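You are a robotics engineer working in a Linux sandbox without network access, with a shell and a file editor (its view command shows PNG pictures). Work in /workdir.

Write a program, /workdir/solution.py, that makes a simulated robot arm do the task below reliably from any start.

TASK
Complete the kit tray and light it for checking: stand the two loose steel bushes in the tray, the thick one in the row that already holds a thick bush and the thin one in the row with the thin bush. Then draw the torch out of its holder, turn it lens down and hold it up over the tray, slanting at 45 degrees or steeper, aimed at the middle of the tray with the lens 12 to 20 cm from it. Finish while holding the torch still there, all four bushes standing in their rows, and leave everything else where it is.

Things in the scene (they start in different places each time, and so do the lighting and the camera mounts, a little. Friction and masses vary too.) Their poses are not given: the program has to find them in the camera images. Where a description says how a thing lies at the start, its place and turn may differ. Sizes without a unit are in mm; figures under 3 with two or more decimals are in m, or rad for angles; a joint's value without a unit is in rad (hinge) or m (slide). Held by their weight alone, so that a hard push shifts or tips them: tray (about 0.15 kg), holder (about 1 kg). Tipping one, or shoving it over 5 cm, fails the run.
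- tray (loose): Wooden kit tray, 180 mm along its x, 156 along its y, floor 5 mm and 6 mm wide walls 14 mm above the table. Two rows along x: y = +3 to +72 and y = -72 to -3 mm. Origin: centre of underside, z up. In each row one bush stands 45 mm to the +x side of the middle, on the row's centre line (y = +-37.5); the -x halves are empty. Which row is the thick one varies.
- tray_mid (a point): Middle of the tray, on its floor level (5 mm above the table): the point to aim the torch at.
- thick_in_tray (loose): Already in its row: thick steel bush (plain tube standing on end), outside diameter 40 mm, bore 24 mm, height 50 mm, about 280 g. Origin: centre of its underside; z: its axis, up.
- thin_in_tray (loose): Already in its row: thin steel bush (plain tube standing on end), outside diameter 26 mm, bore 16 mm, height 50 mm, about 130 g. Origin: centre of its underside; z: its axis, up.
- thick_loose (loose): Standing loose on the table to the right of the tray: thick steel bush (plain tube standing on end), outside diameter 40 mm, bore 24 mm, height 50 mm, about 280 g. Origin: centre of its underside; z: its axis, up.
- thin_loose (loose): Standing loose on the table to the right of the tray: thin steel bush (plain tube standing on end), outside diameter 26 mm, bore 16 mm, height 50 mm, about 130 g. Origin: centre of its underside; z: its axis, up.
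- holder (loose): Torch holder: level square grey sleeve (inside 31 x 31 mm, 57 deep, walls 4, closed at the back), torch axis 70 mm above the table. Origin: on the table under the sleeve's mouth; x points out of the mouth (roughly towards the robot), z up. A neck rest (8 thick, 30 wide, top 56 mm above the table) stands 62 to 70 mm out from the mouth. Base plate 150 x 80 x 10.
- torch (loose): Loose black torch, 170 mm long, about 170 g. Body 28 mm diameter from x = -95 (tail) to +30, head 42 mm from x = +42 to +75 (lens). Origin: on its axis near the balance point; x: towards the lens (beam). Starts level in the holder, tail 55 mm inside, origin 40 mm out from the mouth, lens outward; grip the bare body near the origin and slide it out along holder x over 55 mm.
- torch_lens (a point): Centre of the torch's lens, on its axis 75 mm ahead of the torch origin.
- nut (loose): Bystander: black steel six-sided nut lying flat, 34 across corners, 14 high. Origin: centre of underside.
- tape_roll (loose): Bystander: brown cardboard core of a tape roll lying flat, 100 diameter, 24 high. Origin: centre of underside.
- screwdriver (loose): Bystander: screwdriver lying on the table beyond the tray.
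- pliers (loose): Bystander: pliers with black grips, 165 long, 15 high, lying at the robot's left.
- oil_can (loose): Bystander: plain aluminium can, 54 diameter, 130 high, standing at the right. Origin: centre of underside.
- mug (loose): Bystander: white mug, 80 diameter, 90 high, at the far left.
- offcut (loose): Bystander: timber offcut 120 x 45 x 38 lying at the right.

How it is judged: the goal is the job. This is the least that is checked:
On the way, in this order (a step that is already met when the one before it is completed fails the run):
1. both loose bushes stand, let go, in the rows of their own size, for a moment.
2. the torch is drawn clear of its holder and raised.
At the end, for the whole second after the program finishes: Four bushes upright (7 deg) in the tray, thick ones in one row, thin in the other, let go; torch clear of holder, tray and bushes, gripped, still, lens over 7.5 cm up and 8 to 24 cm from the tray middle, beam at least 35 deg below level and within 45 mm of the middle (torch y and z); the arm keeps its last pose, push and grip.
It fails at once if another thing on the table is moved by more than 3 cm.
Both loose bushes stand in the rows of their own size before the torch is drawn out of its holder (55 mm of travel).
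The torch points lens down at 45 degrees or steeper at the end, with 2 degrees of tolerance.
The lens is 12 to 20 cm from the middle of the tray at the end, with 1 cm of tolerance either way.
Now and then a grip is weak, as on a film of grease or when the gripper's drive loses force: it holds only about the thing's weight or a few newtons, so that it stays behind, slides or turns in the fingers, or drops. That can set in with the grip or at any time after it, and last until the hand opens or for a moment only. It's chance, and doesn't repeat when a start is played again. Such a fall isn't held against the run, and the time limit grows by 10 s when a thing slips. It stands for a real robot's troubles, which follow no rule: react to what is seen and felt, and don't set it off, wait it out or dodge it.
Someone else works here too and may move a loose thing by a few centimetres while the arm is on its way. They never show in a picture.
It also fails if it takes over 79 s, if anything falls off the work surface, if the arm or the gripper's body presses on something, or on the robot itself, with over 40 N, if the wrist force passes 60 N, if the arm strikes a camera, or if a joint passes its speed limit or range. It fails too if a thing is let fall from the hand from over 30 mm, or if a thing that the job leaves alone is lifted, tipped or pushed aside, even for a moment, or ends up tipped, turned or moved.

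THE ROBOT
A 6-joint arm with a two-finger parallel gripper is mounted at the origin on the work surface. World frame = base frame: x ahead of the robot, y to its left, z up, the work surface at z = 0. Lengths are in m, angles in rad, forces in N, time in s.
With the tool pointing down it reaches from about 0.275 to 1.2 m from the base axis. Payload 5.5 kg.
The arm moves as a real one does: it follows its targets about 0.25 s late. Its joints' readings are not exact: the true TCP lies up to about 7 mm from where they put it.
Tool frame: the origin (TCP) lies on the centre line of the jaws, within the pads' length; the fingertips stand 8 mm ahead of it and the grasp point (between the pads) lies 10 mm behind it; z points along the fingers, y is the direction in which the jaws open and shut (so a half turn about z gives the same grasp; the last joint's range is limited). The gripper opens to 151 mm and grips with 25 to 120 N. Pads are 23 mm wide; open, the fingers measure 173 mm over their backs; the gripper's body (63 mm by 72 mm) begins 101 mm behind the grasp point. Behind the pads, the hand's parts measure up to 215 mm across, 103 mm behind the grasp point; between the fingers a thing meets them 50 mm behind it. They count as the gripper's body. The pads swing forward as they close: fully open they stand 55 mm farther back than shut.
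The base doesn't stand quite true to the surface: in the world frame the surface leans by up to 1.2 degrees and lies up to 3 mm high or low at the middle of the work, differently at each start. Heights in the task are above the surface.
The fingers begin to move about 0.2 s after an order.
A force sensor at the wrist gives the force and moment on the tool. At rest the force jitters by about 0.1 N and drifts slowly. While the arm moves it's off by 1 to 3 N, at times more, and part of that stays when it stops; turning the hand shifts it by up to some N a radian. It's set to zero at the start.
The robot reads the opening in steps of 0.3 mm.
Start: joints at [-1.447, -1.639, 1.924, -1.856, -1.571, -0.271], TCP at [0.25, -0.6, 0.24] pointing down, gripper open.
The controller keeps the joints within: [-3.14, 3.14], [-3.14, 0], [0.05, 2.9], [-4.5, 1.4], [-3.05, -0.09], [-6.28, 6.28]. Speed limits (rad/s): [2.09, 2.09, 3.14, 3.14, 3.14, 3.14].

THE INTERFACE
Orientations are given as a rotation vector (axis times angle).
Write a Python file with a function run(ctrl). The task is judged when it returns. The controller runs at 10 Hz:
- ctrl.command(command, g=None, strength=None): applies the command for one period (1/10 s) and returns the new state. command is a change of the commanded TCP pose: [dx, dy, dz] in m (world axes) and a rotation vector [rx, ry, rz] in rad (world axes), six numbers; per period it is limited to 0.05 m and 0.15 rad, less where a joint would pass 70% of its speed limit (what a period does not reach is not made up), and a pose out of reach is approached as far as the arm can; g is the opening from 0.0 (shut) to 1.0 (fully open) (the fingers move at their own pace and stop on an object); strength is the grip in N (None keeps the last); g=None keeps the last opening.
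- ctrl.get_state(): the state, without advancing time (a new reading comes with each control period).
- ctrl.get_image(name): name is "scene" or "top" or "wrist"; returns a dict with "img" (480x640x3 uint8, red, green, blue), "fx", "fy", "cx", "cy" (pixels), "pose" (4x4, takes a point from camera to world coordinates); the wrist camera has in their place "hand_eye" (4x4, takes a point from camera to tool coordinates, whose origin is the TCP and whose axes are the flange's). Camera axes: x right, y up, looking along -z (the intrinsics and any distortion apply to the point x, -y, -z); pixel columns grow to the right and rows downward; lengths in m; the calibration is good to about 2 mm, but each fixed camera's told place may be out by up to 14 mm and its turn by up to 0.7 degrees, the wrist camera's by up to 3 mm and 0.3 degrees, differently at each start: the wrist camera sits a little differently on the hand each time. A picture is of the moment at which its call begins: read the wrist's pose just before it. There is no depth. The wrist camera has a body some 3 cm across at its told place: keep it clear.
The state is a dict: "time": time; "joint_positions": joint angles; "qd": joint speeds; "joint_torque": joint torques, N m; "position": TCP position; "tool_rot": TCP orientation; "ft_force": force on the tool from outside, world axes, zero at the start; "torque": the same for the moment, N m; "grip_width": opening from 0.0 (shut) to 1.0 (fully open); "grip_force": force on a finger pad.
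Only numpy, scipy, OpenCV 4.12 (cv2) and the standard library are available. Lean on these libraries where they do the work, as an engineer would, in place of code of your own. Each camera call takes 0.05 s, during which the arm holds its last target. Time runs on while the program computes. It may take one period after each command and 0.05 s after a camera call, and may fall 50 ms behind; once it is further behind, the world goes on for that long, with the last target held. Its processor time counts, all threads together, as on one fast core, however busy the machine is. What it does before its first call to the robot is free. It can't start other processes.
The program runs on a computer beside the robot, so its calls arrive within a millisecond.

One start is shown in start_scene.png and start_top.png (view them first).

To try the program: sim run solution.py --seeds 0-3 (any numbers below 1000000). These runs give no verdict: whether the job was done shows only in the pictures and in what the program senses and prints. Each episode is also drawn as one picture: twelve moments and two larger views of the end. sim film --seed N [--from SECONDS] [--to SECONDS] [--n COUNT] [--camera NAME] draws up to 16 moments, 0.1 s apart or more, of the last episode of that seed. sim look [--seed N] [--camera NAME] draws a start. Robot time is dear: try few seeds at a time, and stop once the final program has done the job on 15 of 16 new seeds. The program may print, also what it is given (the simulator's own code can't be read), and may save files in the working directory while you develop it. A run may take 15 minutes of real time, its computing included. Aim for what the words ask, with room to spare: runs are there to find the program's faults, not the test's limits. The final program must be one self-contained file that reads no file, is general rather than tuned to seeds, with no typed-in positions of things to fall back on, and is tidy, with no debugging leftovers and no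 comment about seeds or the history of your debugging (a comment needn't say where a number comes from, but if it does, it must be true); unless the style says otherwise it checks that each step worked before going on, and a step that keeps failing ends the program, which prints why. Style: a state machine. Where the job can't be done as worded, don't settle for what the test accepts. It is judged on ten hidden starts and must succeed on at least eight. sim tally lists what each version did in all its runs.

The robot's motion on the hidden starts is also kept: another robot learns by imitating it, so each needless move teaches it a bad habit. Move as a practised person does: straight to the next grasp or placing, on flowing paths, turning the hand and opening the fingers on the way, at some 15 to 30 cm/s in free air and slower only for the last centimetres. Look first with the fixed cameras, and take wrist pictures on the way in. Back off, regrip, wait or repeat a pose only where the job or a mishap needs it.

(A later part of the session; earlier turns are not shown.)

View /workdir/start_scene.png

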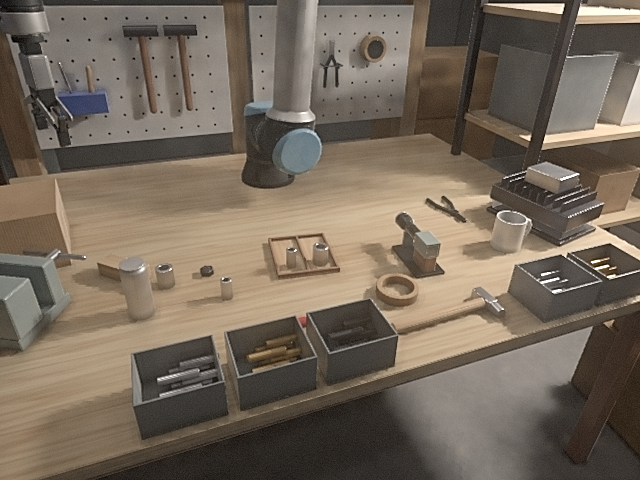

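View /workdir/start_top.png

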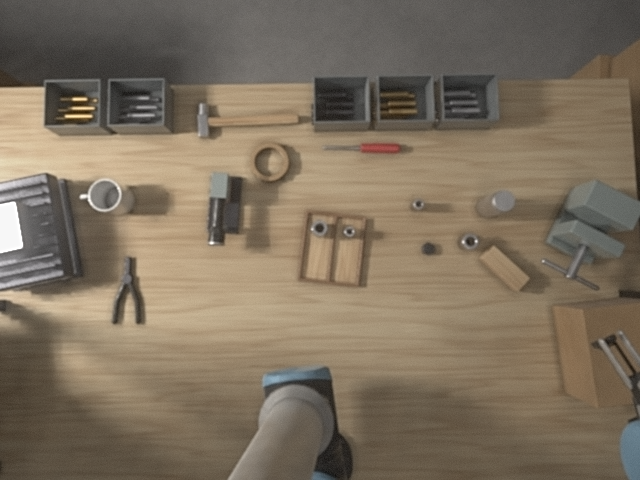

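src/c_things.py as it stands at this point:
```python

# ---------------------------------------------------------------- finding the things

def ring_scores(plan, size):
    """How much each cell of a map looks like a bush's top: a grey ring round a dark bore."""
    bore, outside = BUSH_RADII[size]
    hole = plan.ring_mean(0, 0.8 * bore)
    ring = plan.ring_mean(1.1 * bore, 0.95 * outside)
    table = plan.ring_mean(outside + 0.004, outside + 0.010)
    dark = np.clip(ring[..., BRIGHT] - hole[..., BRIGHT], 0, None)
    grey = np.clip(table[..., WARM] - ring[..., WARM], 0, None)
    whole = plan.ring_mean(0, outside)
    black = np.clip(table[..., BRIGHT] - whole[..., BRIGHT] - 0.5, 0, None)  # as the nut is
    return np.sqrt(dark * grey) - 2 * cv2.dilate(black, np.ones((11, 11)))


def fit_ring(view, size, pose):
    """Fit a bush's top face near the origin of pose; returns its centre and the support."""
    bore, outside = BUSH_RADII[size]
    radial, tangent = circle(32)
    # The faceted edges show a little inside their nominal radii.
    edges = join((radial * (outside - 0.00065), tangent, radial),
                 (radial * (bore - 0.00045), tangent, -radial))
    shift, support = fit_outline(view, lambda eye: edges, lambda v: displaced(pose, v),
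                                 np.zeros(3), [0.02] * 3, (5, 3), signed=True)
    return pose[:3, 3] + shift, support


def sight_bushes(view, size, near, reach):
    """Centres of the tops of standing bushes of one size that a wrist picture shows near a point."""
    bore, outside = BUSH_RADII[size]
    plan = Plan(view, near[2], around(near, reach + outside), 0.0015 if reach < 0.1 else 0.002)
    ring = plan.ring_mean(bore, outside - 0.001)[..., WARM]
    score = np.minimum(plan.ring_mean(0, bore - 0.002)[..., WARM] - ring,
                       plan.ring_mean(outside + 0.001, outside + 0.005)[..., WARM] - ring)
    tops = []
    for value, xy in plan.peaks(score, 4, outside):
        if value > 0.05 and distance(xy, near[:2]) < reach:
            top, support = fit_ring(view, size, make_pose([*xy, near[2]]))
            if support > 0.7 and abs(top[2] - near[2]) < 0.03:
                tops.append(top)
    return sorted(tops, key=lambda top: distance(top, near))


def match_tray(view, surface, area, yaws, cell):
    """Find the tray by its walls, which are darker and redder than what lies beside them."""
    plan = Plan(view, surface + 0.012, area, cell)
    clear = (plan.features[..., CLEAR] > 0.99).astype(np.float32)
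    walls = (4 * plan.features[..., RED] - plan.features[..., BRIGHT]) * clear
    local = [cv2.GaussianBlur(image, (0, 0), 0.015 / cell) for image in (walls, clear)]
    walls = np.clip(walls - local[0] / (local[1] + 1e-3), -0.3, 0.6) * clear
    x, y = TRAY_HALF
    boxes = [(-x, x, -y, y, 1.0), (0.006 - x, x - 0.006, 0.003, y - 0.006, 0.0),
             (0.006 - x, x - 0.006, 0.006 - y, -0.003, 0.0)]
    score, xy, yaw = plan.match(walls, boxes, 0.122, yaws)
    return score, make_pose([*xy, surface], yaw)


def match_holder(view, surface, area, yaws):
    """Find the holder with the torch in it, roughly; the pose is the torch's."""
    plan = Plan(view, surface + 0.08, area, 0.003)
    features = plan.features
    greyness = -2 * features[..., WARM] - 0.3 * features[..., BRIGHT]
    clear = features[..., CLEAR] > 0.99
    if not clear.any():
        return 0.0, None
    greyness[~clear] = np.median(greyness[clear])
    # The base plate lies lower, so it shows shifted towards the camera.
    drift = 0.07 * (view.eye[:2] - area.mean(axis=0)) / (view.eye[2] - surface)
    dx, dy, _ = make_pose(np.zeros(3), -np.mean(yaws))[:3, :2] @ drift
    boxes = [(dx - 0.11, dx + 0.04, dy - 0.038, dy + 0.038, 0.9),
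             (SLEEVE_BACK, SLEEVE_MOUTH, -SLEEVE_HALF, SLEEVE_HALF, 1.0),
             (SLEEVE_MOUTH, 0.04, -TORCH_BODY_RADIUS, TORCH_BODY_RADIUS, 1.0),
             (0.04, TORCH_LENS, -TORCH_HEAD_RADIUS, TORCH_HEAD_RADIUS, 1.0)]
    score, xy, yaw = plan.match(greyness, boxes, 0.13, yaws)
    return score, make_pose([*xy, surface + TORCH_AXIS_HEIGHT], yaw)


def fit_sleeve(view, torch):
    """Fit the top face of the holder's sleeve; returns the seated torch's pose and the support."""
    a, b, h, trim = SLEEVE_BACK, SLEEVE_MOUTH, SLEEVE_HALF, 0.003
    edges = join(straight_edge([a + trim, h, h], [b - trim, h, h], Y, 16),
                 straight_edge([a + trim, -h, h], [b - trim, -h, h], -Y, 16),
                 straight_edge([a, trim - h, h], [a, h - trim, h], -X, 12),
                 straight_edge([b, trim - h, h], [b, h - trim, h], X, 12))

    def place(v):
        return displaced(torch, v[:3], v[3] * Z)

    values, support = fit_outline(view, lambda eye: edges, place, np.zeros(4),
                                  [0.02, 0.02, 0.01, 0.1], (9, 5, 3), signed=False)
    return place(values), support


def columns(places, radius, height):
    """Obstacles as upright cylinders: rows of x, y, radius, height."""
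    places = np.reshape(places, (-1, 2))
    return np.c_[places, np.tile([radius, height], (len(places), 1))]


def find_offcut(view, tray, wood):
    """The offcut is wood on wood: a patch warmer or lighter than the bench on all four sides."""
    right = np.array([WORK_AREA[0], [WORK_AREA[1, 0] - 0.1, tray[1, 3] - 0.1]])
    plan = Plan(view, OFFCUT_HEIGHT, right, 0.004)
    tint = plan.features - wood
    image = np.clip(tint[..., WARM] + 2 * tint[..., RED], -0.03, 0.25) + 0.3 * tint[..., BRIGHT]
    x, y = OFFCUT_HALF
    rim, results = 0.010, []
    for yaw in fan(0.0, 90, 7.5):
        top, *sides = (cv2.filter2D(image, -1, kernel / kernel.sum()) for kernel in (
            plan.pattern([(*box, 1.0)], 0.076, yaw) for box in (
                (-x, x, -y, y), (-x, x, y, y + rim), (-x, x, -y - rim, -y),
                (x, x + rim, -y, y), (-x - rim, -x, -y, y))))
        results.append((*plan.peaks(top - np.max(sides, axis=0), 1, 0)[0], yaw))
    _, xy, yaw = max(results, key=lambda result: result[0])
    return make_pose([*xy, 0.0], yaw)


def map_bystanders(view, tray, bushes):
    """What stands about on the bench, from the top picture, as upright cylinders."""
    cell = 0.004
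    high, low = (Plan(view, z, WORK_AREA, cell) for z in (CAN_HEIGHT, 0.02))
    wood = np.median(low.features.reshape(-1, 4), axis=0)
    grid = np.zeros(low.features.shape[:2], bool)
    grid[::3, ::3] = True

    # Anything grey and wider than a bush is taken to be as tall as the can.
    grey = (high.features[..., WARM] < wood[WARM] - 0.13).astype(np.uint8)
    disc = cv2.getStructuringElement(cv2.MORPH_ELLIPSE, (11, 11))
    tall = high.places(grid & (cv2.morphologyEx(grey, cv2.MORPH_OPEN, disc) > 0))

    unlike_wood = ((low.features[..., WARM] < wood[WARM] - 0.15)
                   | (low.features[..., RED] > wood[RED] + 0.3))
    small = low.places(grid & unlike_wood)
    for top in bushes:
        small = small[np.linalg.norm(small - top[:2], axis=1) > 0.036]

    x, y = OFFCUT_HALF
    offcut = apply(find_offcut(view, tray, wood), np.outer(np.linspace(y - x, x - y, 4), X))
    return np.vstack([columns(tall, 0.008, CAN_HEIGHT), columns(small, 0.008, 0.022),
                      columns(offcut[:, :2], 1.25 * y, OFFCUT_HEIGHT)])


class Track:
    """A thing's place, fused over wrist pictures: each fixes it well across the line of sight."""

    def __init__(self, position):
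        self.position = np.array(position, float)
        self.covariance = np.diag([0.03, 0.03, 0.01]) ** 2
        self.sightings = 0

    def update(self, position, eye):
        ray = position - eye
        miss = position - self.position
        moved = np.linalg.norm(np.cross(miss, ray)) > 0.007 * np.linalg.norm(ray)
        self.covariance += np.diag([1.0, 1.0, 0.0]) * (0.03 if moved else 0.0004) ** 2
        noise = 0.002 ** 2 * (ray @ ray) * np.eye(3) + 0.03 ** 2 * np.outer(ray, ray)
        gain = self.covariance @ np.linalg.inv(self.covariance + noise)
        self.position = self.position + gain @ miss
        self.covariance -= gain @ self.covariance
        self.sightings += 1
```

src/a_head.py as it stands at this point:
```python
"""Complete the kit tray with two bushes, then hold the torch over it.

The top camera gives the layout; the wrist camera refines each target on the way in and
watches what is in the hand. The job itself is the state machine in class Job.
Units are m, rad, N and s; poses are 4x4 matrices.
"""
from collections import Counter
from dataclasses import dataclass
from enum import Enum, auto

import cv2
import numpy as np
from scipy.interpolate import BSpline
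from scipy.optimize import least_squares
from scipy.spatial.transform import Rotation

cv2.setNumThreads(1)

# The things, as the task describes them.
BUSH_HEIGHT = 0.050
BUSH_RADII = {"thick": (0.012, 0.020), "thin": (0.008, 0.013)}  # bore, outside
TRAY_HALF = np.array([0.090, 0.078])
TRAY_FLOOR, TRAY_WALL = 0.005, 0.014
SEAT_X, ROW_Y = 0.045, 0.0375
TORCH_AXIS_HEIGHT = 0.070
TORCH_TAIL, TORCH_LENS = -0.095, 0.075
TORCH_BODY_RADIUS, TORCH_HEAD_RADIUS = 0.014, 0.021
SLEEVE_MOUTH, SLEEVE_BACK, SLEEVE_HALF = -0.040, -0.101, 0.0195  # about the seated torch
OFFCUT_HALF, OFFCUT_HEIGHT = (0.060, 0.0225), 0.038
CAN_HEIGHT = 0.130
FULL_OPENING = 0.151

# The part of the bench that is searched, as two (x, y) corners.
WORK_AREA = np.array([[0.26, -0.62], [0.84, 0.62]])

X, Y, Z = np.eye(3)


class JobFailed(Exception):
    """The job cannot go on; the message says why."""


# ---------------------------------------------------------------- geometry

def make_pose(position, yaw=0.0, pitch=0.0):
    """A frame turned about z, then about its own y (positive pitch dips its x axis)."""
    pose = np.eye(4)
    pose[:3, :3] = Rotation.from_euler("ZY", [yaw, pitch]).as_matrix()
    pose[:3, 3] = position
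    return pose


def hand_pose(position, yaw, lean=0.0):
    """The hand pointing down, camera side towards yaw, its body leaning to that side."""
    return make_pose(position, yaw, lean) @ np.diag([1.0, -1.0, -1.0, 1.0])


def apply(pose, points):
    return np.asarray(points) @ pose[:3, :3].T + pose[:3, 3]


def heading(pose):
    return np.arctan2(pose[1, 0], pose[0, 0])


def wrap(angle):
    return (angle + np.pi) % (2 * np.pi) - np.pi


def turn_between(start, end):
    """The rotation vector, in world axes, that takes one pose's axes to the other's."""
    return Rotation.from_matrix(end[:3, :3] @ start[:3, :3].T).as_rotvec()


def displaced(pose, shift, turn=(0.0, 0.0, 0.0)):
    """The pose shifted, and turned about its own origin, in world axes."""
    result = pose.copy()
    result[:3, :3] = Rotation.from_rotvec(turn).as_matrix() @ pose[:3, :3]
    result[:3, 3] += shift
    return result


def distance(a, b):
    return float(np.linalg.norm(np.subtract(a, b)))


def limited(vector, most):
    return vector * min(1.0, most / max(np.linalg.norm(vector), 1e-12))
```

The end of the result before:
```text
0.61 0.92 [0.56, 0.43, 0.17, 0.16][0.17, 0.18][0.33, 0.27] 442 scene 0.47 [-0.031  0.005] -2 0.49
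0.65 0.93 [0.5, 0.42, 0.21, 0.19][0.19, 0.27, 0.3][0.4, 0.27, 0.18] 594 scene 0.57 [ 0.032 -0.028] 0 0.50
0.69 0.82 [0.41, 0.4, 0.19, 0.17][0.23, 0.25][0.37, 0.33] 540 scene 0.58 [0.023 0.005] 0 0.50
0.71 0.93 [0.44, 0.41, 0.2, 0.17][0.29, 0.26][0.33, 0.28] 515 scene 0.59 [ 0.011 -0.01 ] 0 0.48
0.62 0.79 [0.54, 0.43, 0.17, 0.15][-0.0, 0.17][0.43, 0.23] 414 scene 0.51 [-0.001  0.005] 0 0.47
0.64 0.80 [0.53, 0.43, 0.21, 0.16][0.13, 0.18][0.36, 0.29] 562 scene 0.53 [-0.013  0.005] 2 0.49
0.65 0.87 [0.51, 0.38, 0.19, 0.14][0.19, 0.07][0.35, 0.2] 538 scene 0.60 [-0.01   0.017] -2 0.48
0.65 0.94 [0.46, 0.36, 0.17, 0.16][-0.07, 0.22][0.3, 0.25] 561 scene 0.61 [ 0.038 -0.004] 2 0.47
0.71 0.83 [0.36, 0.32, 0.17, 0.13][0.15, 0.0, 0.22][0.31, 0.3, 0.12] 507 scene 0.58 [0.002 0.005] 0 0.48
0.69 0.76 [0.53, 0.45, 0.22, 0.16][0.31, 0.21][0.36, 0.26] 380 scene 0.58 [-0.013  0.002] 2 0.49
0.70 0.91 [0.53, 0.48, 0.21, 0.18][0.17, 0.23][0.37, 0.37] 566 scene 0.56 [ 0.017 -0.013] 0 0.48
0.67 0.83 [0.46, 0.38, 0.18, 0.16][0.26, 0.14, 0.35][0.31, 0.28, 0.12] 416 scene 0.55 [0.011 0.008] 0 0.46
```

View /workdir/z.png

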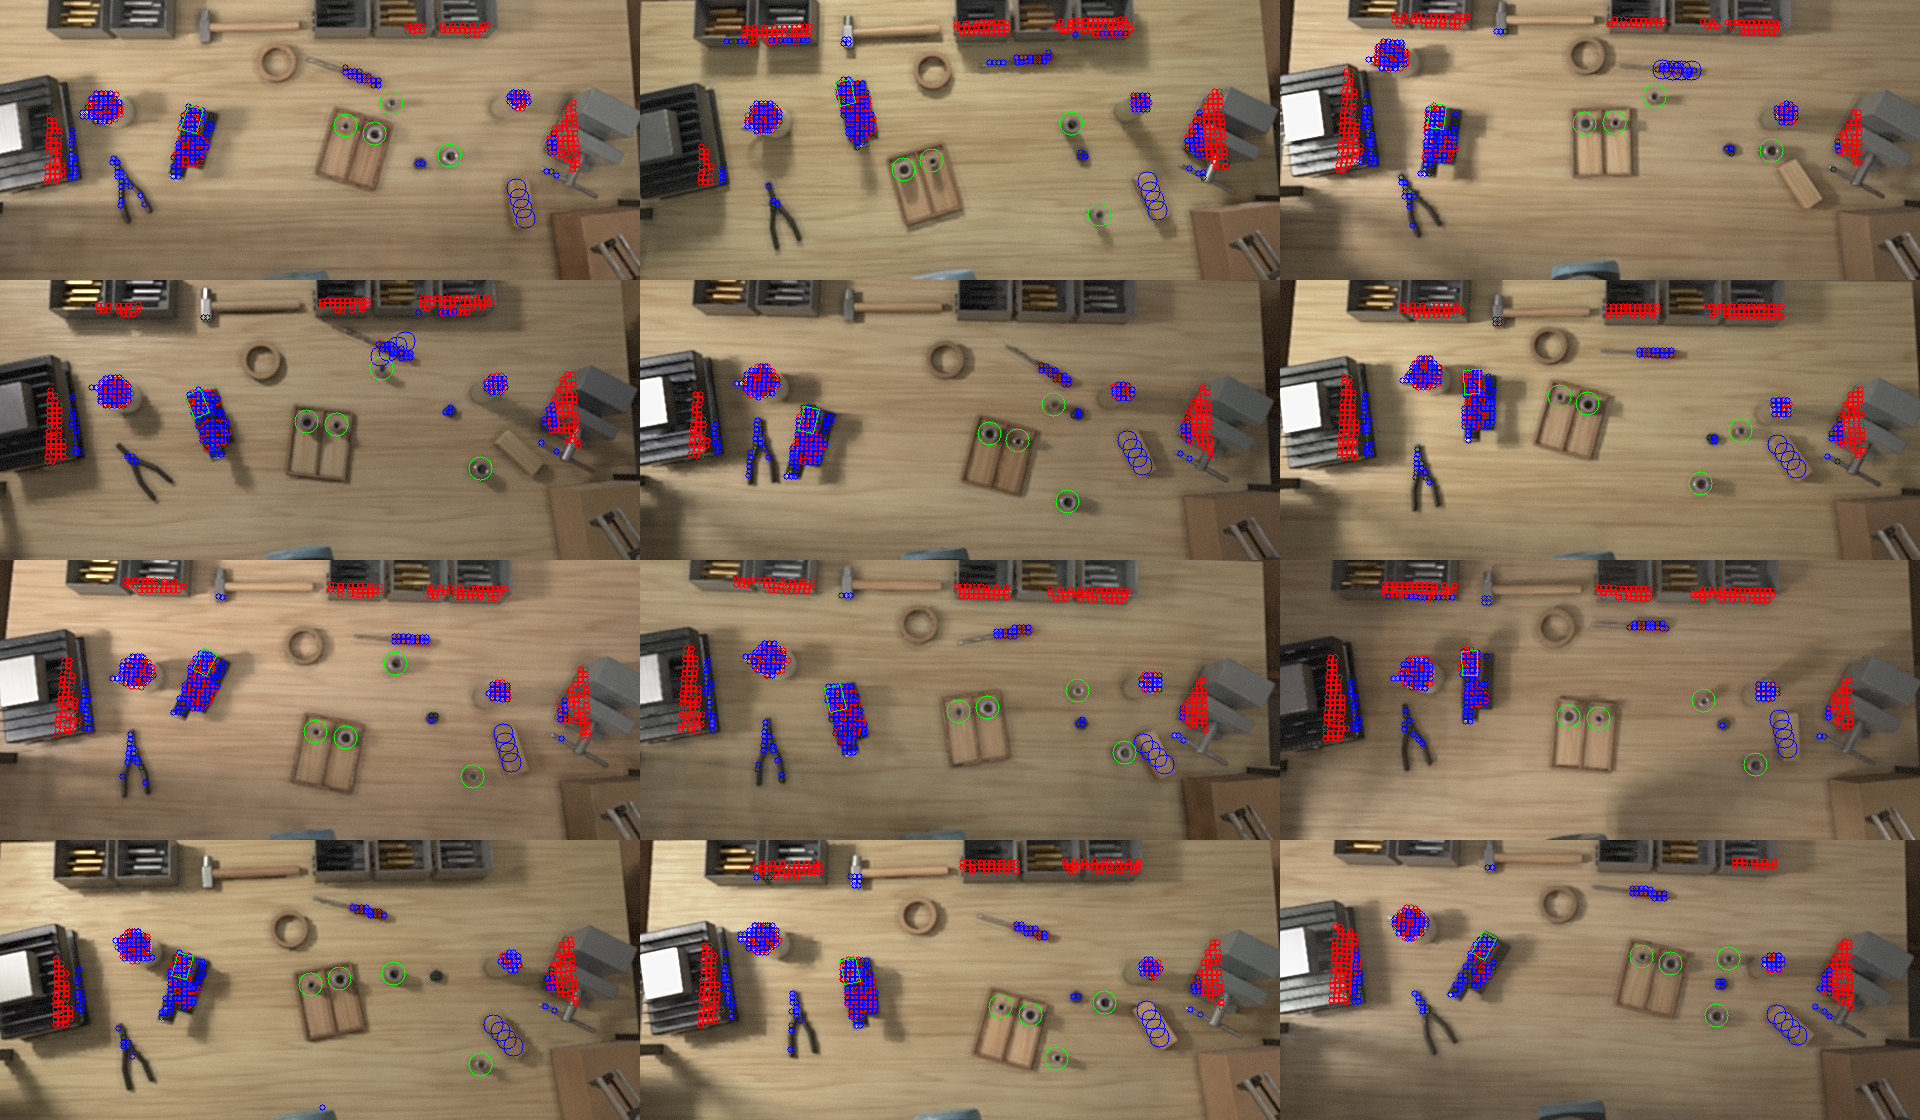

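```bash
cd /workdir; python3 - <<'E'
s=open('src/c_things.py').read()
s=s.replace('''    right = np.array([WORK_AREA[0], [WORK_AREA[1, 0] - 0.1, tray[1, 3] - 0.1]])
''','''    right = np.array([WORK_AREA[0] + [0.04, 0], [WORK_AREA[1, 0] - 0.18, tray[1, 3] - 0.15]])
''').replace('''    tint = plan.features - wood
''','''    tint = plan.features - wood
    tint[tint[..., RED] > 0.2] = 0  # the screwdriver's handle
''').replace("fan(0.0, 90, 7.5)","fan(0.0, 85, 10)")
open('src/c_things.py','w').write(s)
E
cat > src/d_arm.py <<'E'

# ---------------------------------------------------------------- moving the arm

PERIOD = 0.1
CRUISE, ACCELERATION, BRAKING = 0.30, 0.7, 0.4
TURN_RADIUS = 0.26  # a radian of turning counts as this much travel
GRIP_FORCE = 60.0
SAFE_GAP = 0.02


def box_points(x, y, z):
    return np.stack(np.meshgrid(x, y, z), axis=-1).reshape(-1, 3)


def finger_points(opening):
    """Points that enclose the pads, the links and the gripper's nose, in the tool frame."""
    pad, link = opening / 2 + 0.011, opening / 2 + 0.034
    return np.vstack([box_points([-0.012, 0.012], [-pad, pad], [0.008, -0.02]),
                      box_points([-0.02, 0.02], [-link, 0, link], [-0.045, -0.08]),
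                      box_points([-0.036, 0.036], [-0.045, 0, 0.045], [-0.11, -0.15])])


def hand_points(opening):
    """The same for the whole hand, with its camera."""
    return np.vstack([finger_points(opening),
                      box_points([-0.045, 0.045], [-0.045, 0.045], [-0.2, -0.27]),
                      box_points([0.105], [-0.015, 0.03], [-0.195, -0.235])])


def clearance(poses, points, obstacles):
    """The least distance from points of the tool frame, at any of the poses, to the obstacles."""
    world = np.vstack([apply(pose, points) for pose in poses])
    world = world[world[:, 2] < CAN_HEIGHT + 2 * SAFE_GAP]
    if not len(world):
        return np.inf
    low, high = world[:, :2].min(axis=0) - 0.08, world[:, :2].max(axis=0) + 0.08
    near = obstacles[np.all((obstacles[:, :2] > low) & (obstacles[:, :2] < high), axis=1)]
    beside = cdist(world[:, :2], near[:, :2]) - near[:, 2]
    above = world[:, 2:] - near[:, 3]
    gaps = np.where(above > 0, np.hypot(np.maximum(beside, 0), above), np.maximum(beside, above))
    return gaps.min(initial=np.inf)


class Route:
    """A smooth path from a pose to a goal that may be corrected on the way.

    The path is a B-spline through the corners given. The hand turns between turn_after metres
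    from the start and turn_before metres from the end.
    """

    def __init__(self, start, corners, goal, turn_after=0.0, turn_before=0.0):
        control = np.array([start[:3, 3], *corners, goal[:3, 3]])
        degree = min(2, len(control) - 1)
        knots = np.r_[[0] * degree, np.linspace(0, 1, len(control) - degree + 1), [1] * degree]
        points = BSpline(knots, control, degree)(np.linspace(0, 1, 300))
        steps = np.linalg.norm(np.diff(points, axis=0), axis=1) + 1e-9
        run = np.r_[0, np.cumsum(steps)]
        squeeze = min(1.0, 0.7 * run[-1] / max(turn_after + turn_before, 1e-9))
        share = np.interp(run, [turn_after * squeeze, run[-1] - turn_before * squeeze], [0, 1])
        share = 0.5 * share + 0.5 * share ** 2 * (3 - 2 * share)
        self.turn = turn_between(start, goal)
        turning = np.diff(share) * np.linalg.norm(self.turn) * TURN_RADIUS
        self.marks = np.r_[0, np.cumsum(np.hypot(steps, turning))]
        self.samples = np.c_[points, share]
        self.start, self.planned, self.goal = start, goal, goal
        self.length, self.done = self.marks[-1], 0.0
        self.shift, self.twist, self.drift = np.zeros(3), np.zeros(3), np.zeros(3)
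        self.speed_limit = CRUISE
        self.stop_short = 0.0  # wait this far from the end until it is set back to zero

    def at(self, mark):
        *position, share = (np.interp(mark, self.marks, column) for column in self.samples.T)
        return displaced(self.start, position - self.start[:3, 3], share * self.turn)

    def poses(self):
        return [self.at(mark) for mark in np.linspace(0, self.length, int(self.length / 0.02) + 2)]

    @property
    def left(self):
        return self.length - self.done

    @property
    def uncorrected(self):
        """The part of the goal's correction that the path has not taken up yet."""
        return self.goal[:3, 3] - self.planned[:3, 3] - self.shift

    @property
    def untwisted(self):
        return turn_between(self.planned, self.goal) - self.twist

    @property
    def waiting(self):
        return self.stop_short > 0 and self.left <= self.stop_short + 1e-6

    @property
    def finished(self):
        return (self.left < 1e-6 and np.linalg.norm(self.uncorrected) < 0.0007
                and np.linalg.norm(self.untwisted) < 0.01)

    def advance(self, speed):
        """Go on by one period from the given speed; returns the new pose and speed."""
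        room = max(self.left - self.stop_short, 0.0)
        braking = np.sqrt(2 * BRAKING * room + (BRAKING * PERIOD / 2) ** 2) - BRAKING * PERIOD / 2
        limit = max(self.speed_limit, speed - ACCELERATION * PERIOD)
        speed = min(speed + ACCELERATION * PERIOD, limit, max(braking, 0.02), room / PERIOD)
        self.done += speed * PERIOD
        wanted = limited(0.6 * self.uncorrected, 0.015)
        self.drift += limited(wanted - self.drift, 0.006)
        self.shift += self.drift
        self.twist += limited(0.6 * self.untwisted, 0.06)
        return displaced(self.at(self.done), self.shift, self.twist), speed


def arch(start, goal, rise, drop, points, obstacles):
    """The lowest route that leaves and arrives vertically and clears the obstacles.

    rise and drop are the lengths of its straight ends; points are what must keep clear.
    """
    a, b = start[:3, 3], goal[:3, 3]
    needed = min(SAFE_GAP, *(clearance([pose], points, obstacles) - 0.004 for pose in (start, goal)))
    for extra in (0.02, 0.045, 0.075, 0.11, 0.16):
        arrival = b[2] + drop + extra
        if rise:
            top = max(a[2] + rise + extra, arrival)
            corners = [a + Z * (rise - 0.02), [*a[:2], top]]
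        else:
            top, corners = max(arrival, (a[2] + arrival) / 2), []
        corners += [[*b[:2], top], b + Z * (drop - 0.02)]
        route = Route(start, corners, goal, rise, drop + 0.02)
        if clearance(route.poses(), points, obstacles) >= needed:
            break
    return route


class Arm:
    """The robot: keeps the commanded pose, and takes pictures with the pose they belong to."""

    def __init__(self, ctrl):
        self.ctrl = ctrl
        self.state = ctrl.get_state()
        self.commanded = self.pose
        self.speed = 0.0
        self.opening_order = FULL_OPENING
        self.camera_skew = 0.0  # how far along the jaws the wrist camera sees things amiss
        self.periods_unseen = 0

    @property
    def pose(self):
        pose = np.eye(4)
        pose[:3, :3] = Rotation.from_rotvec(self.state["tool_rot"]).as_matrix()
        pose[:3, 3] = self.state["position"]
        return pose

    @property
    def opening(self):
        return self.state["grip_width"] * FULL_OPENING

    @property
    def force(self):
        return np.array(self.state["ft_force"])

    @property
    def lag(self):
        return distance(self.state["position"], self.commanded[:3, 3])

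    def step(self, pose=None):
        """One control period towards a pose; without one the arm keeps its target."""
        if pose is None:
            pose, self.speed = self.commanded, 0.0
        change = np.r_[pose[:3, 3] - self.commanded[:3, 3], turn_between(self.commanded, pose)]
        self.state = self.ctrl.command(change, g=self.opening_order / FULL_OPENING,
                                       strength=GRIP_FORCE)
        self.commanded = pose
        self.periods_unseen += 1

    def travel(self, route):
        """Follow a route, yielding after each period a wrist picture, or None if none is due."""
        while not route.finished:
            pose, self.speed = route.advance(self.speed)
            self.step(pose)
            yield self.look() if self.periods_unseen >= 2 else None

    def go(self, route):
        while not route.finished:
            pose, self.speed = route.advance(self.speed)
            self.step(pose)

    def settle(self, within):
        """Let the arm catch up with its target."""
        for _ in range(12):
            if self.lag <= within:
                return
            self.step()

    def grip(self):
        """Close the fingers until they stop; returns the opening."""
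        self.opening_order = 0.0
        for period in range(20):
            before = self.opening
            self.step()
            if period >= 3 and before - self.opening < 0.0005:
                break
        return self.opening

    def release(self, opening):
        """Open the fingers, and return as soon as they are off the thing."""
        free = min(self.opening + 0.006, opening - 0.001)
        self.opening_order = opening
        for _ in range(15):
            self.step()
            if self.opening >= free:
                return
        raise JobFailed("the fingers do not open")

    def look(self):
        self.state = self.ctrl.get_state()
        self.periods_unseen = 0
        shot, tool = self.ctrl.get_image("wrist"), self.pose
        camera = tool @ displaced(np.array(shot["hand_eye"]), -self.camera_skew * Y)
        return View(shot, camera, apply(tool, finger_points(self.opening)))

    def look_fixed(self, name):
        shot = self.ctrl.get_image(name)
        return View(shot, np.array(shot["pose"]))

E
sed -i 's/^from scipy.spatial.transform/from scipy.spatial.distance import cdist\n&/' src/a_head.py
cat > src/e_job.py <<'E'

# ---------------------------------------------------------------- the job

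BUSH_GRIP_DEPTH = 0.023  # the TCP's depth below a bush's top
BEAM_SLANT, LENS_RANGE = np.radians(56), 0.16


class State(Enum):
    SURVEY = auto()
    REACH_BUSH = auto()
    GRIP_BUSH = auto()
    CARRY_BUSH = auto()
    SET_DOWN = auto()
    REACH_TORCH = auto()
    GRIP_TORCH = auto()
    DRAW_TORCH = auto()
    AIM_TORCH = auto()
    DONE = auto()


class Job:
    def __init__(self, ctrl):
        self.arm = Arm(ctrl)

    def run(self):
        state = State.SURVEY
        while state is not State.DONE:
            print(f"{self.arm.state['time']:5.1f} s  {state.name}")
            state = getattr(self, state.name.lower())()

    def seat(self, size, x):
        return apply(self.tray, [x, self.rows[size], TRAY_FLOOR + BUSH_HEIGHT])

    def obstacles(self, but=None):
        tops = [self.seat(s, SEAT_X) for s in BUSH_RADII] + [t.position for s, t in self.bushes.items() if s != but]
        return np.vstack([self.bystanders, columns([t[:2] for t in tops], 0.02, 0.055)])

    def survey(self):
        view = self.arm.look_fixed("top")
        score, self.tray = match_tray(view, 0.0, WORK_AREA * [1, 0.65], fan(0, 44, 4), 0.003)
        left = np.array([[WORK_AREA[0, 0], 0.0], WORK_AREA[1] + 0.04])
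        score, self.torch = match_holder(view, 0.0, left, fan(np.pi, 48, 4))
        plan = Plan(view, BUSH_HEIGHT, WORK_AREA * [1, 1], 0.002)
        scores = {size: ring_scores(plan, size) for size in BUSH_RADII}
        thick = [xy for _, xy in plan.peaks(scores["thick"], 12, 0.03)]
        local = apply(np.linalg.inv(self.tray), np.c_[thick, np.zeros(len(thick))])
        inside = np.all(np.abs(local[:, :2]) < TRAY_HALF, axis=1)
        side = np.sign(local[inside][0, 1])
        self.rows = {"thick": side * ROW_Y, "thin": -side * ROW_Y}
        self.bushes = {}
        for size in BUSH_RADII:
            for value, xy in plan.peaks(scores[size], 14, 0.03):
                p = apply(np.linalg.inv(self.tray), [*xy, 0])
                if p[1] < -TRAY_HALF[1] and xy[1] > -0.52 and xy[0] < 0.76 and all(distance(xy, t.position[:2]) > 0.03 for t in self.bushes.values()):
                    self.bushes[size] = Track([*xy, BUSH_HEIGHT])
                    break
        self.seated = {s: Track(self.seat(s, SEAT_X)) for s in BUSH_RADII}
        self.bystanders = map_bystanders(view, self.tray, [t.position for t in [*self.bushes.values(), *self.seated.values()]])
        self.todo = sorted(BUSH_RADII, key=lambda s: distance(self.bushes[s].position, self.arm.pose[:3, 3]))
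        return State.REACH_BUSH

    def reach_bush(self):
        arm, size = self.arm, self.todo[0]
        bush, obstacles = self.bushes[size], self.obstacles(but=size)
        opening = 2 * BUSH_RADII[size][1] + 0.028
        points = hand_points(opening)
        grasp = lambda yaw: hand_pose(bush.position - Z * BUSH_GRIP_DEPTH, yaw)
        yaw = min(fan(heading(self.tray), 90, 10), key=lambda y: 100 * max(0, 0.025 - clearance([grasp(y)], points, obstacles)) + 0.3 * abs(y - heading(self.tray)))
        rise = 0.04 if arm.pose[2, 3] < 0.1 else 0
        route = arch(arm.commanded, grasp(yaw), rise, 0.055, points, obstacles)
        for view in arm.travel(route):
            if route.done >= rise * 1.5:
                arm.opening_order = opening
            if view and route.left > 0.02:
                tops = sight_bushes(view, size, bush.position, 0.07)
                if tops:
                    bush.update(tops[0], view.eye)
                    route.goal = grasp(yaw)
                    print("   bush", (tops[0] * 1000).round(1), (bush.position * 1000).round(1), round(route.left, 3))
        return State.GRIP_BUSH

    def grip_bush(self):
        arm, size = self.arm, self.todo[0]
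        arm.settle(0.008)
        print("   width", arm.grip(), arm.state["grip_force"], arm.force.round(1))
        view = arm.look()
        top, support = fit_ring(view, size, make_pose(self.bushes[size].position))
        print("   in hand", (1000 * apply(np.linalg.inv(arm.pose), top)).round(1), support)
        self.held = apply(np.linalg.inv(arm.pose), top)
        return State.CARRY_BUSH

    def see_tray(self, view):
        if not view.shows(self.tray[:3, 3], 40):
            return
        score, tray = match_tray(view, self.tray[2, 3], around(self.tray[:3, 3], 0.175), fan(heading(self.tray), 8, 2), 0.0025)
        if score > 0.4:
            self.tray = tray
        out = []
        for size, track in self.seated.items():
            tops = sight_bushes(view, size, self.seat(size, SEAT_X), 0.03)
            if tops:
                track.update(tops[0], view.eye)
                out.append((1000 * apply(np.linalg.inv(self.tray), track.position)).round(1))
        self.tray[2, 3] = np.mean([t.position[2] for t in self.seated.values()]) - TRAY_FLOOR - BUSH_HEIGHT
        print("   tray %.2f" % score, (1000 * tray[:3, 3]).round(1), round(np.degrees(heading(tray)), 1), out)

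    def carry_bush(self):
        arm, size = self.arm, self.todo[0]
        r = BUSH_RADII[size][1]
        points = np.vstack([hand_points(2 * r), circle(8)[0] * r + Z * (BUSH_HEIGHT - BUSH_GRIP_DEPTH)])
        goal = lambda: hand_pose(self.seat(size, -SEAT_X) + Z * (0.003 - BUSH_GRIP_DEPTH), heading(self.tray))
        route = arch(arm.commanded, goal(), 0.03, 0.03, points, self.obstacles(but=size))
        for view in arm.travel(route):
            if view:
                top, support = fit_ring(view, size, make_pose(apply(arm.pose, self.held)))
                print("   in hand", (1000 * apply(np.linalg.inv(arm.pose), top)).round(1), round(support, 2), round(arm.opening, 4), round(arm.state["grip_force"], 1), arm.force.round(1))
                if route.left > 0.02:
                    self.see_tray(view)
                    route.goal = goal()
        return State.SET_DOWN

    def set_down(self):
        arm, size = self.arm, self.todo.pop(0)
        base = arm.force
        z0 = arm.commanded[2, 3] - 0.003
        for i in range(14):
            arm.step(displaced(arm.commanded, -0.001 * Z))
            print("   down", round(1000 * (arm.commanded[2, 3] - z0), 1), round(1000 * (arm.pose[2, 3] - z0), 1), arm.force.round(1))
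            if arm.force[2] - base[2] > 4:
                break
        arm.step(displaced(arm.commanded, Z * (arm.pose[2, 3] - arm.commanded[2, 3])))
        print("   after", arm.force.round(1))
        arm.release(2 * BUSH_RADII[size][1] + 0.022)
        self.bushes[size] = Track(self.seat(size, -SEAT_X))
        print("   placed", [(1000 * apply(np.linalg.inv(self.tray), t)).round(1) for t in sight_bushes(arm.look(), size, self.seat(size, -SEAT_X), 0.03)])
        return State.REACH_BUSH if self.todo else State.REACH_TORCH

    def reach_torch(self):
        arm = self.arm
        sleeve = np.array([(SLEEVE_MOUTH + SLEEVE_BACK) / 2, 0, SLEEVE_HALF])
        self.torch[2, 3] = self.tray[2, 3] + TORCH_AXIS_HEIGHT
        track = Track(apply(self.torch, sleeve))
        grasp = lambda: hand_pose(self.torch[:3, 3], heading(self.torch) + np.pi)
        holder = np.linalg.norm(self.bystanders[:, :2] - self.torch[:2, 3], axis=1) < 0.13
        obstacles = self.obstacles()
        obstacles[:len(holder), 3][holder] = np.minimum(obstacles[:len(holder), 3][holder], 0.09)
        route = arch(arm.commanded, grasp(), 0.04, 0.06, hand_points(0.06), obstacles)
        for view in arm.travel(route):
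            if route.done > 0.06:
                arm.opening_order = 0.058
            if view and route.left > 0.02 and view.shows(track.position, 40):
                surface = self.torch[2, 3] - TORCH_AXIS_HEIGHT
                torch, support = fit_sleeve(view, self.torch) if track.sightings else (None, 0)
                score = 0
                if support < 0.8:
                    score, rough = match_holder(view, surface, around(self.torch[:3, 3], 0.19), fan(heading(self.torch), 15, 3))
                    torch, support = fit_sleeve(view, rough)
                if support > 0.8:
                    track.update(apply(torch, sleeve), view.eye)
                    self.torch = displaced(torch, track.position - apply(torch, sleeve))
                    route.goal = grasp()
                print("   torch %.2f %.2f" % (score, support), (1000 * torch[:3, 3]).round(1), (1000 * self.torch[:3, 3]).round(1), round(np.degrees(heading(torch)), 1), round(route.left, 3))
        return State.GRIP_TORCH

    def grip_torch(self):
        arm = self.arm
        arm.settle(0.006)
        print("   width", arm.grip(), arm.state["grip_force"], arm.force.round(1))
        self.held = np.linalg.inv(arm.pose) @ self.torch
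        arm.look()
        return State.DRAW_TORCH

    def draw_torch(self):
        arm = self.arm
        start = arm.commanded
        route = Route(start, [], displaced(start, 0.14 * self.torch[:3, 0] + 0.002 * Z))
        route.speed_limit = 0.10
        for view in arm.travel(route):
            print("   draw", round(distance(arm.pose[:3, 3], start[:3, 3]), 3), arm.force.round(1), round(arm.opening, 4))
            if distance(arm.pose[:3, 3], start[:3, 3]) > 0.052:
                break
        return State.AIM_TORCH

    def aim_torch(self):
        arm = self.arm
        middle = apply(self.tray, TRAY_FLOOR * Z)
        towards = middle - self.torch[:3, 3]
        yaw = heading(self.torch) + 0.6 * wrap(np.arctan2(towards[1], towards[0]) - heading(self.torch))
        torch = make_pose(middle, yaw, BEAM_SLANT) @ make_pose(-X * (LENS_RANGE + TORCH_LENS))
        goal = torch @ np.linalg.inv(self.held)
        a = arm.commanded[:3, 3]
        route = Route(arm.commanded, [a + 0.015 * self.torch[:3, 0], a + 0.015 * self.torch[:3, 0] + 0.12 * Z], goal, 0.05, 0.0)
        for view in arm.travel(route):
            print("   aim", arm.force.round(1), round(arm.opening, 4))
        arm.settle(0.0005)
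        arm.look(); arm.look_fixed("scene"); arm.look_fixed("top")
        return State.DONE


def run(ctrl):
    try:
        Job(ctrl).run()
    except JobFailed as failure:
        print(f"Stopped: {failure}")
E
cat > harness.py <<'E'

# ======== development harness: logs pictures and states
import pickle as _pk, time as _tm, traceback as _tb
_run = run
class _Log:
    def __init__(s, c): s.c=c; s.shots=[]; s.states=[]; s.hook=globals().get('HOOK')
    def get_state(s): return s.c.get_state()
    def get_image(s, n):
        st=s.c.get_state(); im=s.c.get_image(n); s.shots.append((n,st,im)); return im
    def command(s, cmd, g=None, strength=None):
        if s.hook: cmd,g,strength=s.hook(s,cmd,g,strength)
        st=s.c.command(cmd,g=g,strength=strength); s.states.append((np.array(cmd),g,st)); return st
def run(ctrl):
    L=_Log(ctrl)
    try: _run(L)
    except Exception: print(_tb.format_exc())
    for n in ('scene','top','wrist'): L.get_image(n)
    name='data/run_%d_%d.pkl'%(_tm.time(), L.shots[0][2]['img'].sum()%1000)
    print('log',name)
    _pk.dump((L.shots,L.states),open(name,'wb'))
E
cat > mk.sh <<'E'
cd /workdir; cat src/[a-e]_*.py > solution.py; cat solution.py harness.py > dev.py
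E
sh mk.sh; python3 t3.py >/dev/null; sim run dev.py --seeds 6
```

```text
seed 6: stopped at 21.50 s: the program stopped with an error, or used up its computing time (21.5 s, 0.25 s of it while the program computed)
  peaks (forces smoothed over 0.04 s; joint_speed as a share of its limit): {'wrist_N': 22.37, 'joint_speed': 0.44}
  printed:
    Traceback (most recent call last):
      File "/workdir/dev.py", line 858, in run
        _pk.dump((L.shots,L.states),open(name,'wb'))
        ~~~~~~~~^^^^^^^^^^^^^^^^^^^^^^^^^^^^^^^^^^^^
    OSError: [Errno 27] File too large
      0.0 s  SURVEY
      0.0 s  REACH_BUSH
       bush [ 414.5 -415.1   57.1] [ 415.4 -412.9   53.2] 0.303
       bush [ 414.4 -415.6   57.5] [ 414.8 -414.5   55.6] 0.243
       bush [ 414.6 -416.6   59.6] [ 414.6 -415.3   56.8] 0.183
       bush [ 415.2 -417.1   61.7] [ 414.7 -415.7   57.3] 0.123
       bush [ 415.2 -416.3   58.7] [ 414.8 -415.8   57.3] 0.068
       bush [ 415.7 -416.8   60.1] [ 414.9 -416.1   57.6] 0.029
      2.8 s  GRIP_BUSH
       width 0.03715621352785146 62.04427842209185 [-0.8  1.8 10.9]
       in hand [  2.4   1.2 -26.6] 0.59375
      3.5 s  CARRY_BUSH
       in hand [  2.4   1.3 -26.4] 0.59 0.0372 61.3 [-0.7 -0.3 -4.4]
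       in hand [  2.9   1.1 -26.8] 0.5 0.0372 61.3 [-1.  -1.8 -2.9]
       in hand [  3.    1.6 -27.5] 0.53 0.0372 61.3 [ 0.3 -0.8 -2.6]
       in hand [  3.6   1.4 -28.3] 0.52 0.0372 61.3 [-0.6 -2.1 -3. ]
       in hand [  0.6   1.7 -23.2] 0.5 0.0372 61.3 [-0.4 -1.2 -2.1]
       in hand [  1.4   1.6 -24.9] 0.47 0.0372 61.3 [ 0.4 -0.3 -2.8]
       in hand [  3.8   0.9 -27.6] 0.44 0.0372 61.3 [-1.4 -0.6 -4.3]
       tray 0.47 [487.5  16.    0. ] -6.0 []
       in hand [  0.    1.6 -21.6] 0.45 0.0372 61.3 [ 0.3 -1.2 -1.1]
       tray 0.47 [492.5  16.    4.1] -4.0 [array([ 40.2, -36.9,  63.1])]
       in hand [  2.5   0.8 -24.9] 0.45 0.0372 61.3 [-2.2  0.3 -2. ]
       tray 0.45 [492.5  13.5   6.7] -4.0 [array([40.7, 41.8, 56.8]), array([ 40.1, -34.1,  58.4])]
       in hand [  0.9   1.5 -23.9] 0.47 0.0372 61.3 [-0.7  1.1 -2.7]
       tray 0.46 [492.5  13.5   7.1] -4.0 [array([40.8, 41.7, 54.7]), array([ 40.3, -34.3,  56.2])]
       in hand [  0.6   1.6 -23.4] 0.52 0.0372 61.3 [-0.7  1.3 -1.2]
       in hand [  2.8   1.5 -28. ] 0.58 0.0372 61.3 [-0.9  0.2 -3.7]
      6.5 s  SET_DOWN
       down 2.0 5.5 [-1.2 -0.1 -3.7]
       down 1.0 3.7 [-0.4  0.4 -3.3]
       down 0.0 2.4 [-0.4  0.3 -2.9]
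       down -1.0 1.8 [-3.   0.9 14.9]
       after [-4.2  1.4 23.7]
       placed []
      7.3 s  REACH_BUSH
       bush [ 575.1 -291.9   51.1] [ 575.1 -292.1   50.7] 0.16
       bush [ 575.2 -289.5   54.7] [ 575.4 -289.5   55. ] 0.1
       bush [ 574.9 -288.9   55.5] [ 575.4 -288.8   56.5] 0.051
     10.0 s  GRIP_BUSH
       width 0.023467082228116713 60.58118338597765 [-2.6  1.7 12. ]
       in hand [  0.9   1.2 -23.1] 0.5625
     10.7 s  CARRY_BUSH
       in hand [  0.8   1.3 -22.7] 0.52 0.0235 60.3 [-1.6 -0.4 -2. ]
       in hand [  0.2   1.2 -21.3] 0.5 0.0235 60.3 [ 1.7 -1.9 -1.6]
       in hand [  0.2   1.1 -21.2] 0.52 0.0235 60.3 [-0.1 -0.7 -0.3]
       in hand [  0.4   1.  -21.7] 0.52 0.0235 60.3 [ 1.8 -1.  -0.9]
       tray 0.40 [492.5  13.5   7.1] -6.0 []
       in hand [  0.6   1.1 -22. ] 0.5 0.0235 60.3 [-0.8 -2.3 -1.2]
       tray 0.38 [492.5  13.5   7.1] -6.0 []
       in hand [  1.2   1.  -23.3] 0.47 0.0235 60.3 [-0.1 -0.2  0.2]
       tray 0.38 [492.5  13.5   7.1] -4.0 [array([40.7, 41.5, 55. ]), array([ 40.1, -34.3,  56.5])]
       in hand [  1.6   1.3 -25.7] 0.48 0.0235 60.3 [-0.4  0.5 -0.8]
       tray 0.39 [492.5  13.5   7.8] -6.0 [array([40.7, 41.4, 54.3]), array([ 40.1, -34.3,  55.7])]
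       in hand [  2.5   1.4 -28. ] 0.5 0.0235 60.3 [-2.2  0.5 -0.8]
       in hand [  2.4   1.6 -28.3] 0.52 0.0235 60.3 [-0.4 -0.1 -1.2]
     12.9 s  SET_DOWN
       down 2.0 6.5 [-0.7 -0.4 -1.4]
       down 1.0 4.3 [-0.4  0.3 -1.7]
       down 0.0 2.8 [-0.5 -0.6 -1.5]
       down -1.0 1.5 [-2.9  0.3  8.7]
       after [-3.4  1.2 17.8]
       placed [array([-45.6, -39. ,  53.9])]
     13.8 s  REACH_TORCH
       torch 0.73 0.61 [593.9 294.7  85.2] [584.  291.   77.8] 179.3 0.125
       torch 0.69 0.61 [581.7 295.6  84.3] [584.  291.   77.8] 179.7 0.069
       torch 0.66 0.59 [583.5 296.   86.5] [584.  291.   77.8] 179.7 0.03
     16.6 s  GRIP_TORCH
       width 0.02374645225464191 60.56636765599251 [-2.8  1.1 10.6]
     17.3 s  DRAW_TORCH
       draw 0.001 [0.2 1.3 7.3] 0.0237
       draw 0.002 [2.2 1.5 5.7] 0.0237
       draw 0.01 [1.6 1.4 5.2] 0.0237
       draw 0.016 [1.6 0.6 5.3] 0.0237
       draw 0.028 [0.4 0.2 4.1] 0.0237
       draw 0.035 [0.8 0.7 3.5] 0.0237
       draw 0.048 [ 0.3 -0.4  2.9] 0.0237
       draw 0.055 [ 0.6 -0.3  2. ] 0.0237
     18.3 s  AIM_TORCH
       aim [ 0.3  0.3 -1.3] 0.0237
       aim [-0.4  0.2 -3.7] 0.0237
       aim [ 0.7 -0.7 -1.9] 0.0237
       aim [-0.4  1.9 -0.1] 0.0237
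       aim [-1.1  1.6 -0.8] 0.0237
       aim [-1.1  3.5 -1.1] 0.0237
       aim [-2.3  0.7 -0.9] 0.0237
       aim [-0.7  1.5 -1.5] 0.0237
       aim [-0.4 -0.6 -0.4] 0.0237
       aim [-0.2 -0.3 -0.8] 0.0237
       aim [-0.6  0.9  0.2] 0.0237
       aim [ 0.7  0.2 -1.6] 0.0237
       aim [-0.1  1.1 -1.9] 0.0237
       aim [-0.1  1.8 -0.5] 0.0237
       aim [-0.7 -0.6 -0.4] 0.0237
       aim [-0.6 -0.8 -2. ] 0.0237
       aim [ 0.1  0.6 -0.8] 0.0237
       aim [-0.7 -0.6 -0.4] 0.0237
       aim [-0.8 -0.8 -1.4] 0.0237
    log data/run_1799213897_906.pkl
seed 6 drawn, picture: /workdir/pics/film_14_6.png
1 run
```

View /workdir/pics/film_14_6.png

```bash
cd /workdir; ls -la data/run_*; rm data/run_*; python3 - <<'E'
s=open('harness.py').read()
a=s.index("    name=")
s=s[:a]+'''    name='data/run_%d_%d'%(_tm.time(), L.shots[0][2]['img'].sum()%1000)
    print('log',name)
    shots=[(n,st,{**im,'img':cv2.imencode('.jpg',im['img'],[cv2.IMWRITE_JPEG_QUALITY,97,cv2.IMWRITE_JPEG_SAMPLING_FACTOR,cv2.IMWRITE_JPEG_SAMPLING_FACTOR_444])[1]}) for n,st,im in L.shots]
    for k in range(0,len(shots),120): _pk.dump((shots[k:k+120],L.states),open(name+'.%d.pkl'%(k//120),'wb'))
'''
open('harness.py','w').write(s)
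E
cat > lib.py <<'E'
exec(open('/workdir/solution.py').read())
import pickle,glob,time,sys
def load(name):
    shots=[]
    for f in sorted(glob.glob('/workdir/data/run_*'+name+'.*.pkl')):
        a,st=pickle.load(open(f,'rb'));shots+=a
    return [(n,s,{**im,'img':cv2.imdecode(im['img'],1)}) for n,s,im in shots],st
def tool(s):
    T=np.eye(4);T[:3,:3]=Rotation.from_rotvec(s['tool_rot']).as_matrix();T[:3,3]=s['position'];return T
def view(sh):
    n,s,im=sh
    if n!='wrist': return View(im,im['pose'])
    return View(im,tool(s)@im['hand_eye'],apply(tool(s),finger_points(s['grip_width']*.151)))
def sheet(ims,cols=3,name='z.png'):
    ims=list(ims)
    while len(ims)%cols: ims.append(np.zeros_like(ims[0]))
    cv2.imwrite('/workdir/'+name,np.vstack([np.hstack(ims[k:k+cols]) for k in range(0,len(ims),cols)])[...,::-1])
def at(shots,t,cam='wrist'): return min((s for s in shots if s[0]==cam),key=lambda s:abs(s[1]['time']-t))
def lab(sh):
    im=sh[2]['img'].copy();cv2.putText(im,'%.2f'%sh[1]['time'],(5,25),0,.8,(255,255,0),2);return im
E
sh mk.sh; sim run dev.py --seeds 1 | grep -v "aim\|in hand"
```

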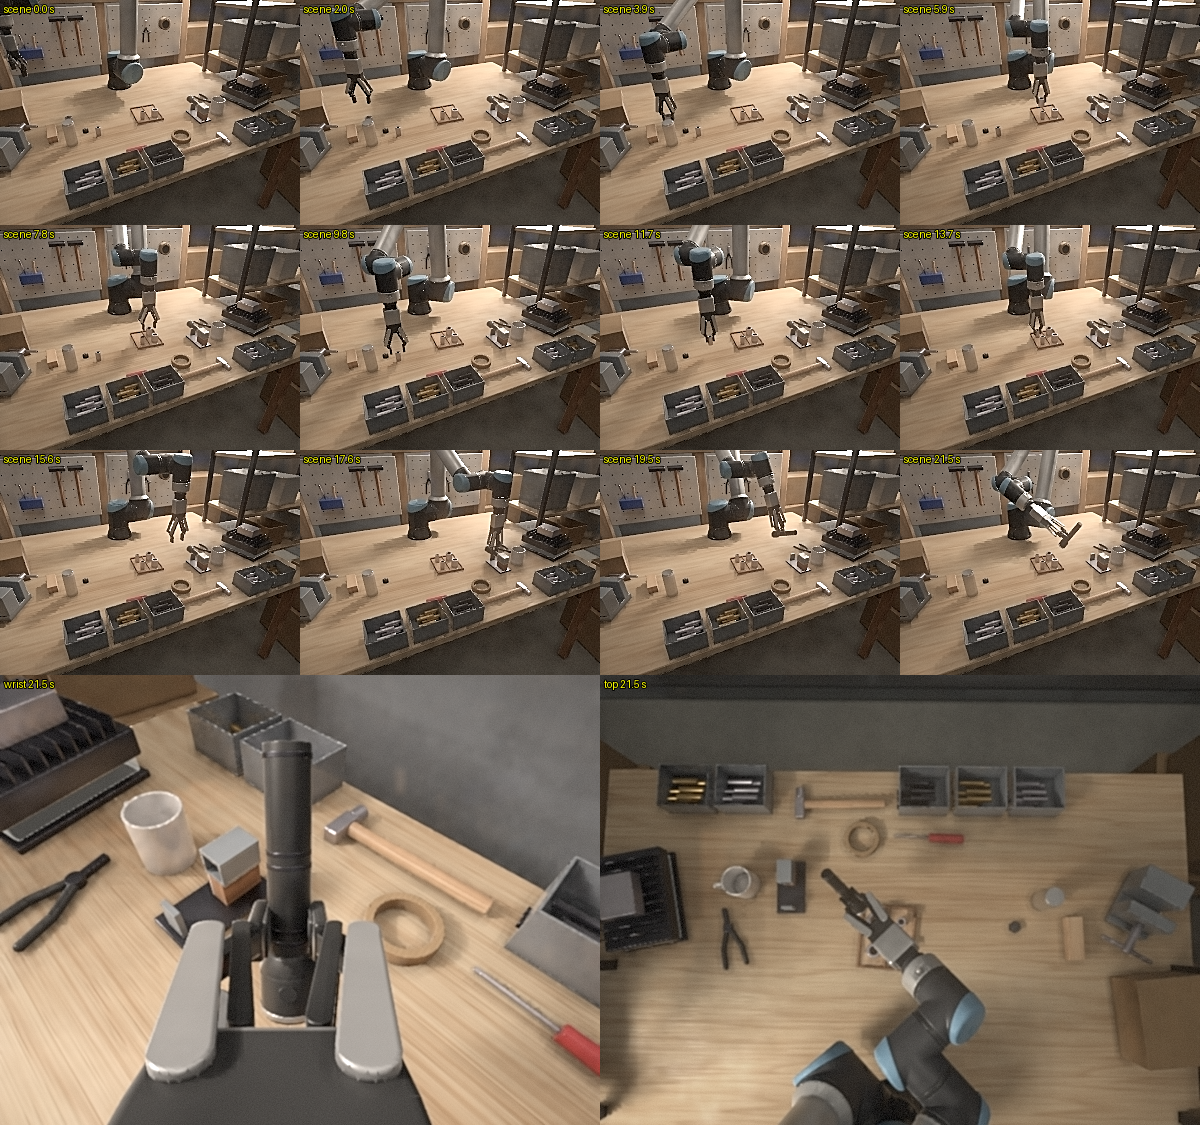

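```text
-rw-r--r-- 1 agent agent 67108864 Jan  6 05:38 data/run_1799213897_906.pkl
seed 1: ran (23.34 s, 0.39 s of it while the program computed)
  peaks (forces smoothed over 0.04 s; joint_speed as a share of its limit): {'wrist_N': 27.71, 'joint_speed': 0.39}
  printed:
      0.0 s  SURVEY
      0.0 s  REACH_BUSH
       bush [ 374.8 -354.9   41.4] [ 374.9 -356.7   46. ] 0.273
       bush [ 374.  -357.7   45.3] [ 374.6 -358.5   49.2] 0.213
       bush [ 373.  -359.1   46.3] [ 374.5 -360.    52.5] 0.153
       bush [ 372.5 -360.6   48.6] [ 374.3 -360.8   54.6] 0.094
       bush [ 372.9 -361.6   52.1] [ 374.3 -361.3   55.9] 0.047
      3.5 s  GRIP_BUSH
       width 0.022908342175066314 59.8804837775333 [-1.9  5.  14.9]
      4.2 s  CARRY_BUSH
       tray 0.50 [464.   77.5   0. ] 16.0 []
       tray 0.54 [464.   77.5   0.6] 14.0 [array([ 48.5, -36.1,  56.1])]
       tray 0.54 [461.5  77.5   1.6] 14.0 [array([49.2, 39.1, 55.9]), array([ 50.8, -36.8,  56.2])]
      6.8 s  SET_DOWN
       down 2.0 9.3 [ 0.3  0.8 -2.1]
       down 1.0 5.8 [ 0.5  0.7 -1.4]
       down 0.0 3.5 [-3.4  0.7 10.1]
       after [-6.2  2.4 29.2]
       placed [array([-44.4, -36.7,  59.6])]
      7.5 s  REACH_BUSH
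       bush [ 605.4 -307.2   51.2] [ 605.4 -307.2   51.1] 0.152
       bush [ 605.2 -306.2   52.9] [ 605.2 -306.4   52.4] 0.093
       bush [ 604.6 -306.3   51.7] [ 605.1 -305.9   53.3] 0.046
     10.2 s  GRIP_BUSH
       width 0.03715621352785146 62.325556922714895 [-1.3  2.6 11.5]
     10.8 s  CARRY_BUSH
       tray 0.50 [464.   75.    1.6] 14.0 []
       tray 0.55 [464.   77.5   1.6] 14.0 []
       tray 0.55 [464.   77.5   3. ] 14.0 [array([46.5, 39.1, 56.4]), array([ 48.1, -36.2,  56.5])]
       tray 0.51 [461.5  77.5   2.7] 16.0 [array([50.1, 37.2, 54.6]), array([ 49.1, -38.4,  54.8])]
       tray 0.53 [461.5  77.5   2.8] 16.0 [array([50.1, 37.2, 54.9]), array([ 49. , -38.5,  55.3])]
       tray 0.54 [461.5  77.5   3.1] 16.0 [array([50.2, 36.9, 55.2]), array([ 49.1, -38.5,  55.3])]
     14.1 s  SET_DOWN
       down 2.0 5.7 [ 0.3  0.5 -1.6]
       down 1.0 3.8 [-0.   0.6 -2.1]
       down 0.0 2.8 [-3.6  1.7 13.6]
       after [-4.7  2.  23.9]
       placed [array([-44.6,  38.6,  57.3])]
     14.8 s  REACH_TORCH
       torch 0.81 0.68 [628.3 248.4  76.6] [611.  270.   73.1] -166.9 0.057
       torch 0.74 0.98 [628.5 248.3  75.5] [628.5 248.3  74.7] -166.7 0.022
     17.5 s  GRIP_TORCH
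       width 0.02374645225464191 60.657844841480255 [-2.3 -0.3 10.1]
     18.1 s  DRAW_TORCH
       draw 0.001 [2.1 0.9 6.7] 0.0237
       draw 0.002 [2.9 1.1 5.9] 0.0235
       draw 0.01 [1.8 1.  5.8] 0.0235
       draw 0.016 [1.9 1.  4.7] 0.0235
       draw 0.028 [1.7 0.6 4.5] 0.0235
       draw 0.035 [2.1 1.6 3.6] 0.0235
       draw 0.048 [1.  1.1 1.6] 0.0235
       draw 0.055 [1.2 1.  0.9] 0.0235
     19.1 s  AIM_TORCH
    log data/run_1799213971_541
seed 1 drawn, picture: /workdir/pics/film_15_1.png
1 run
```

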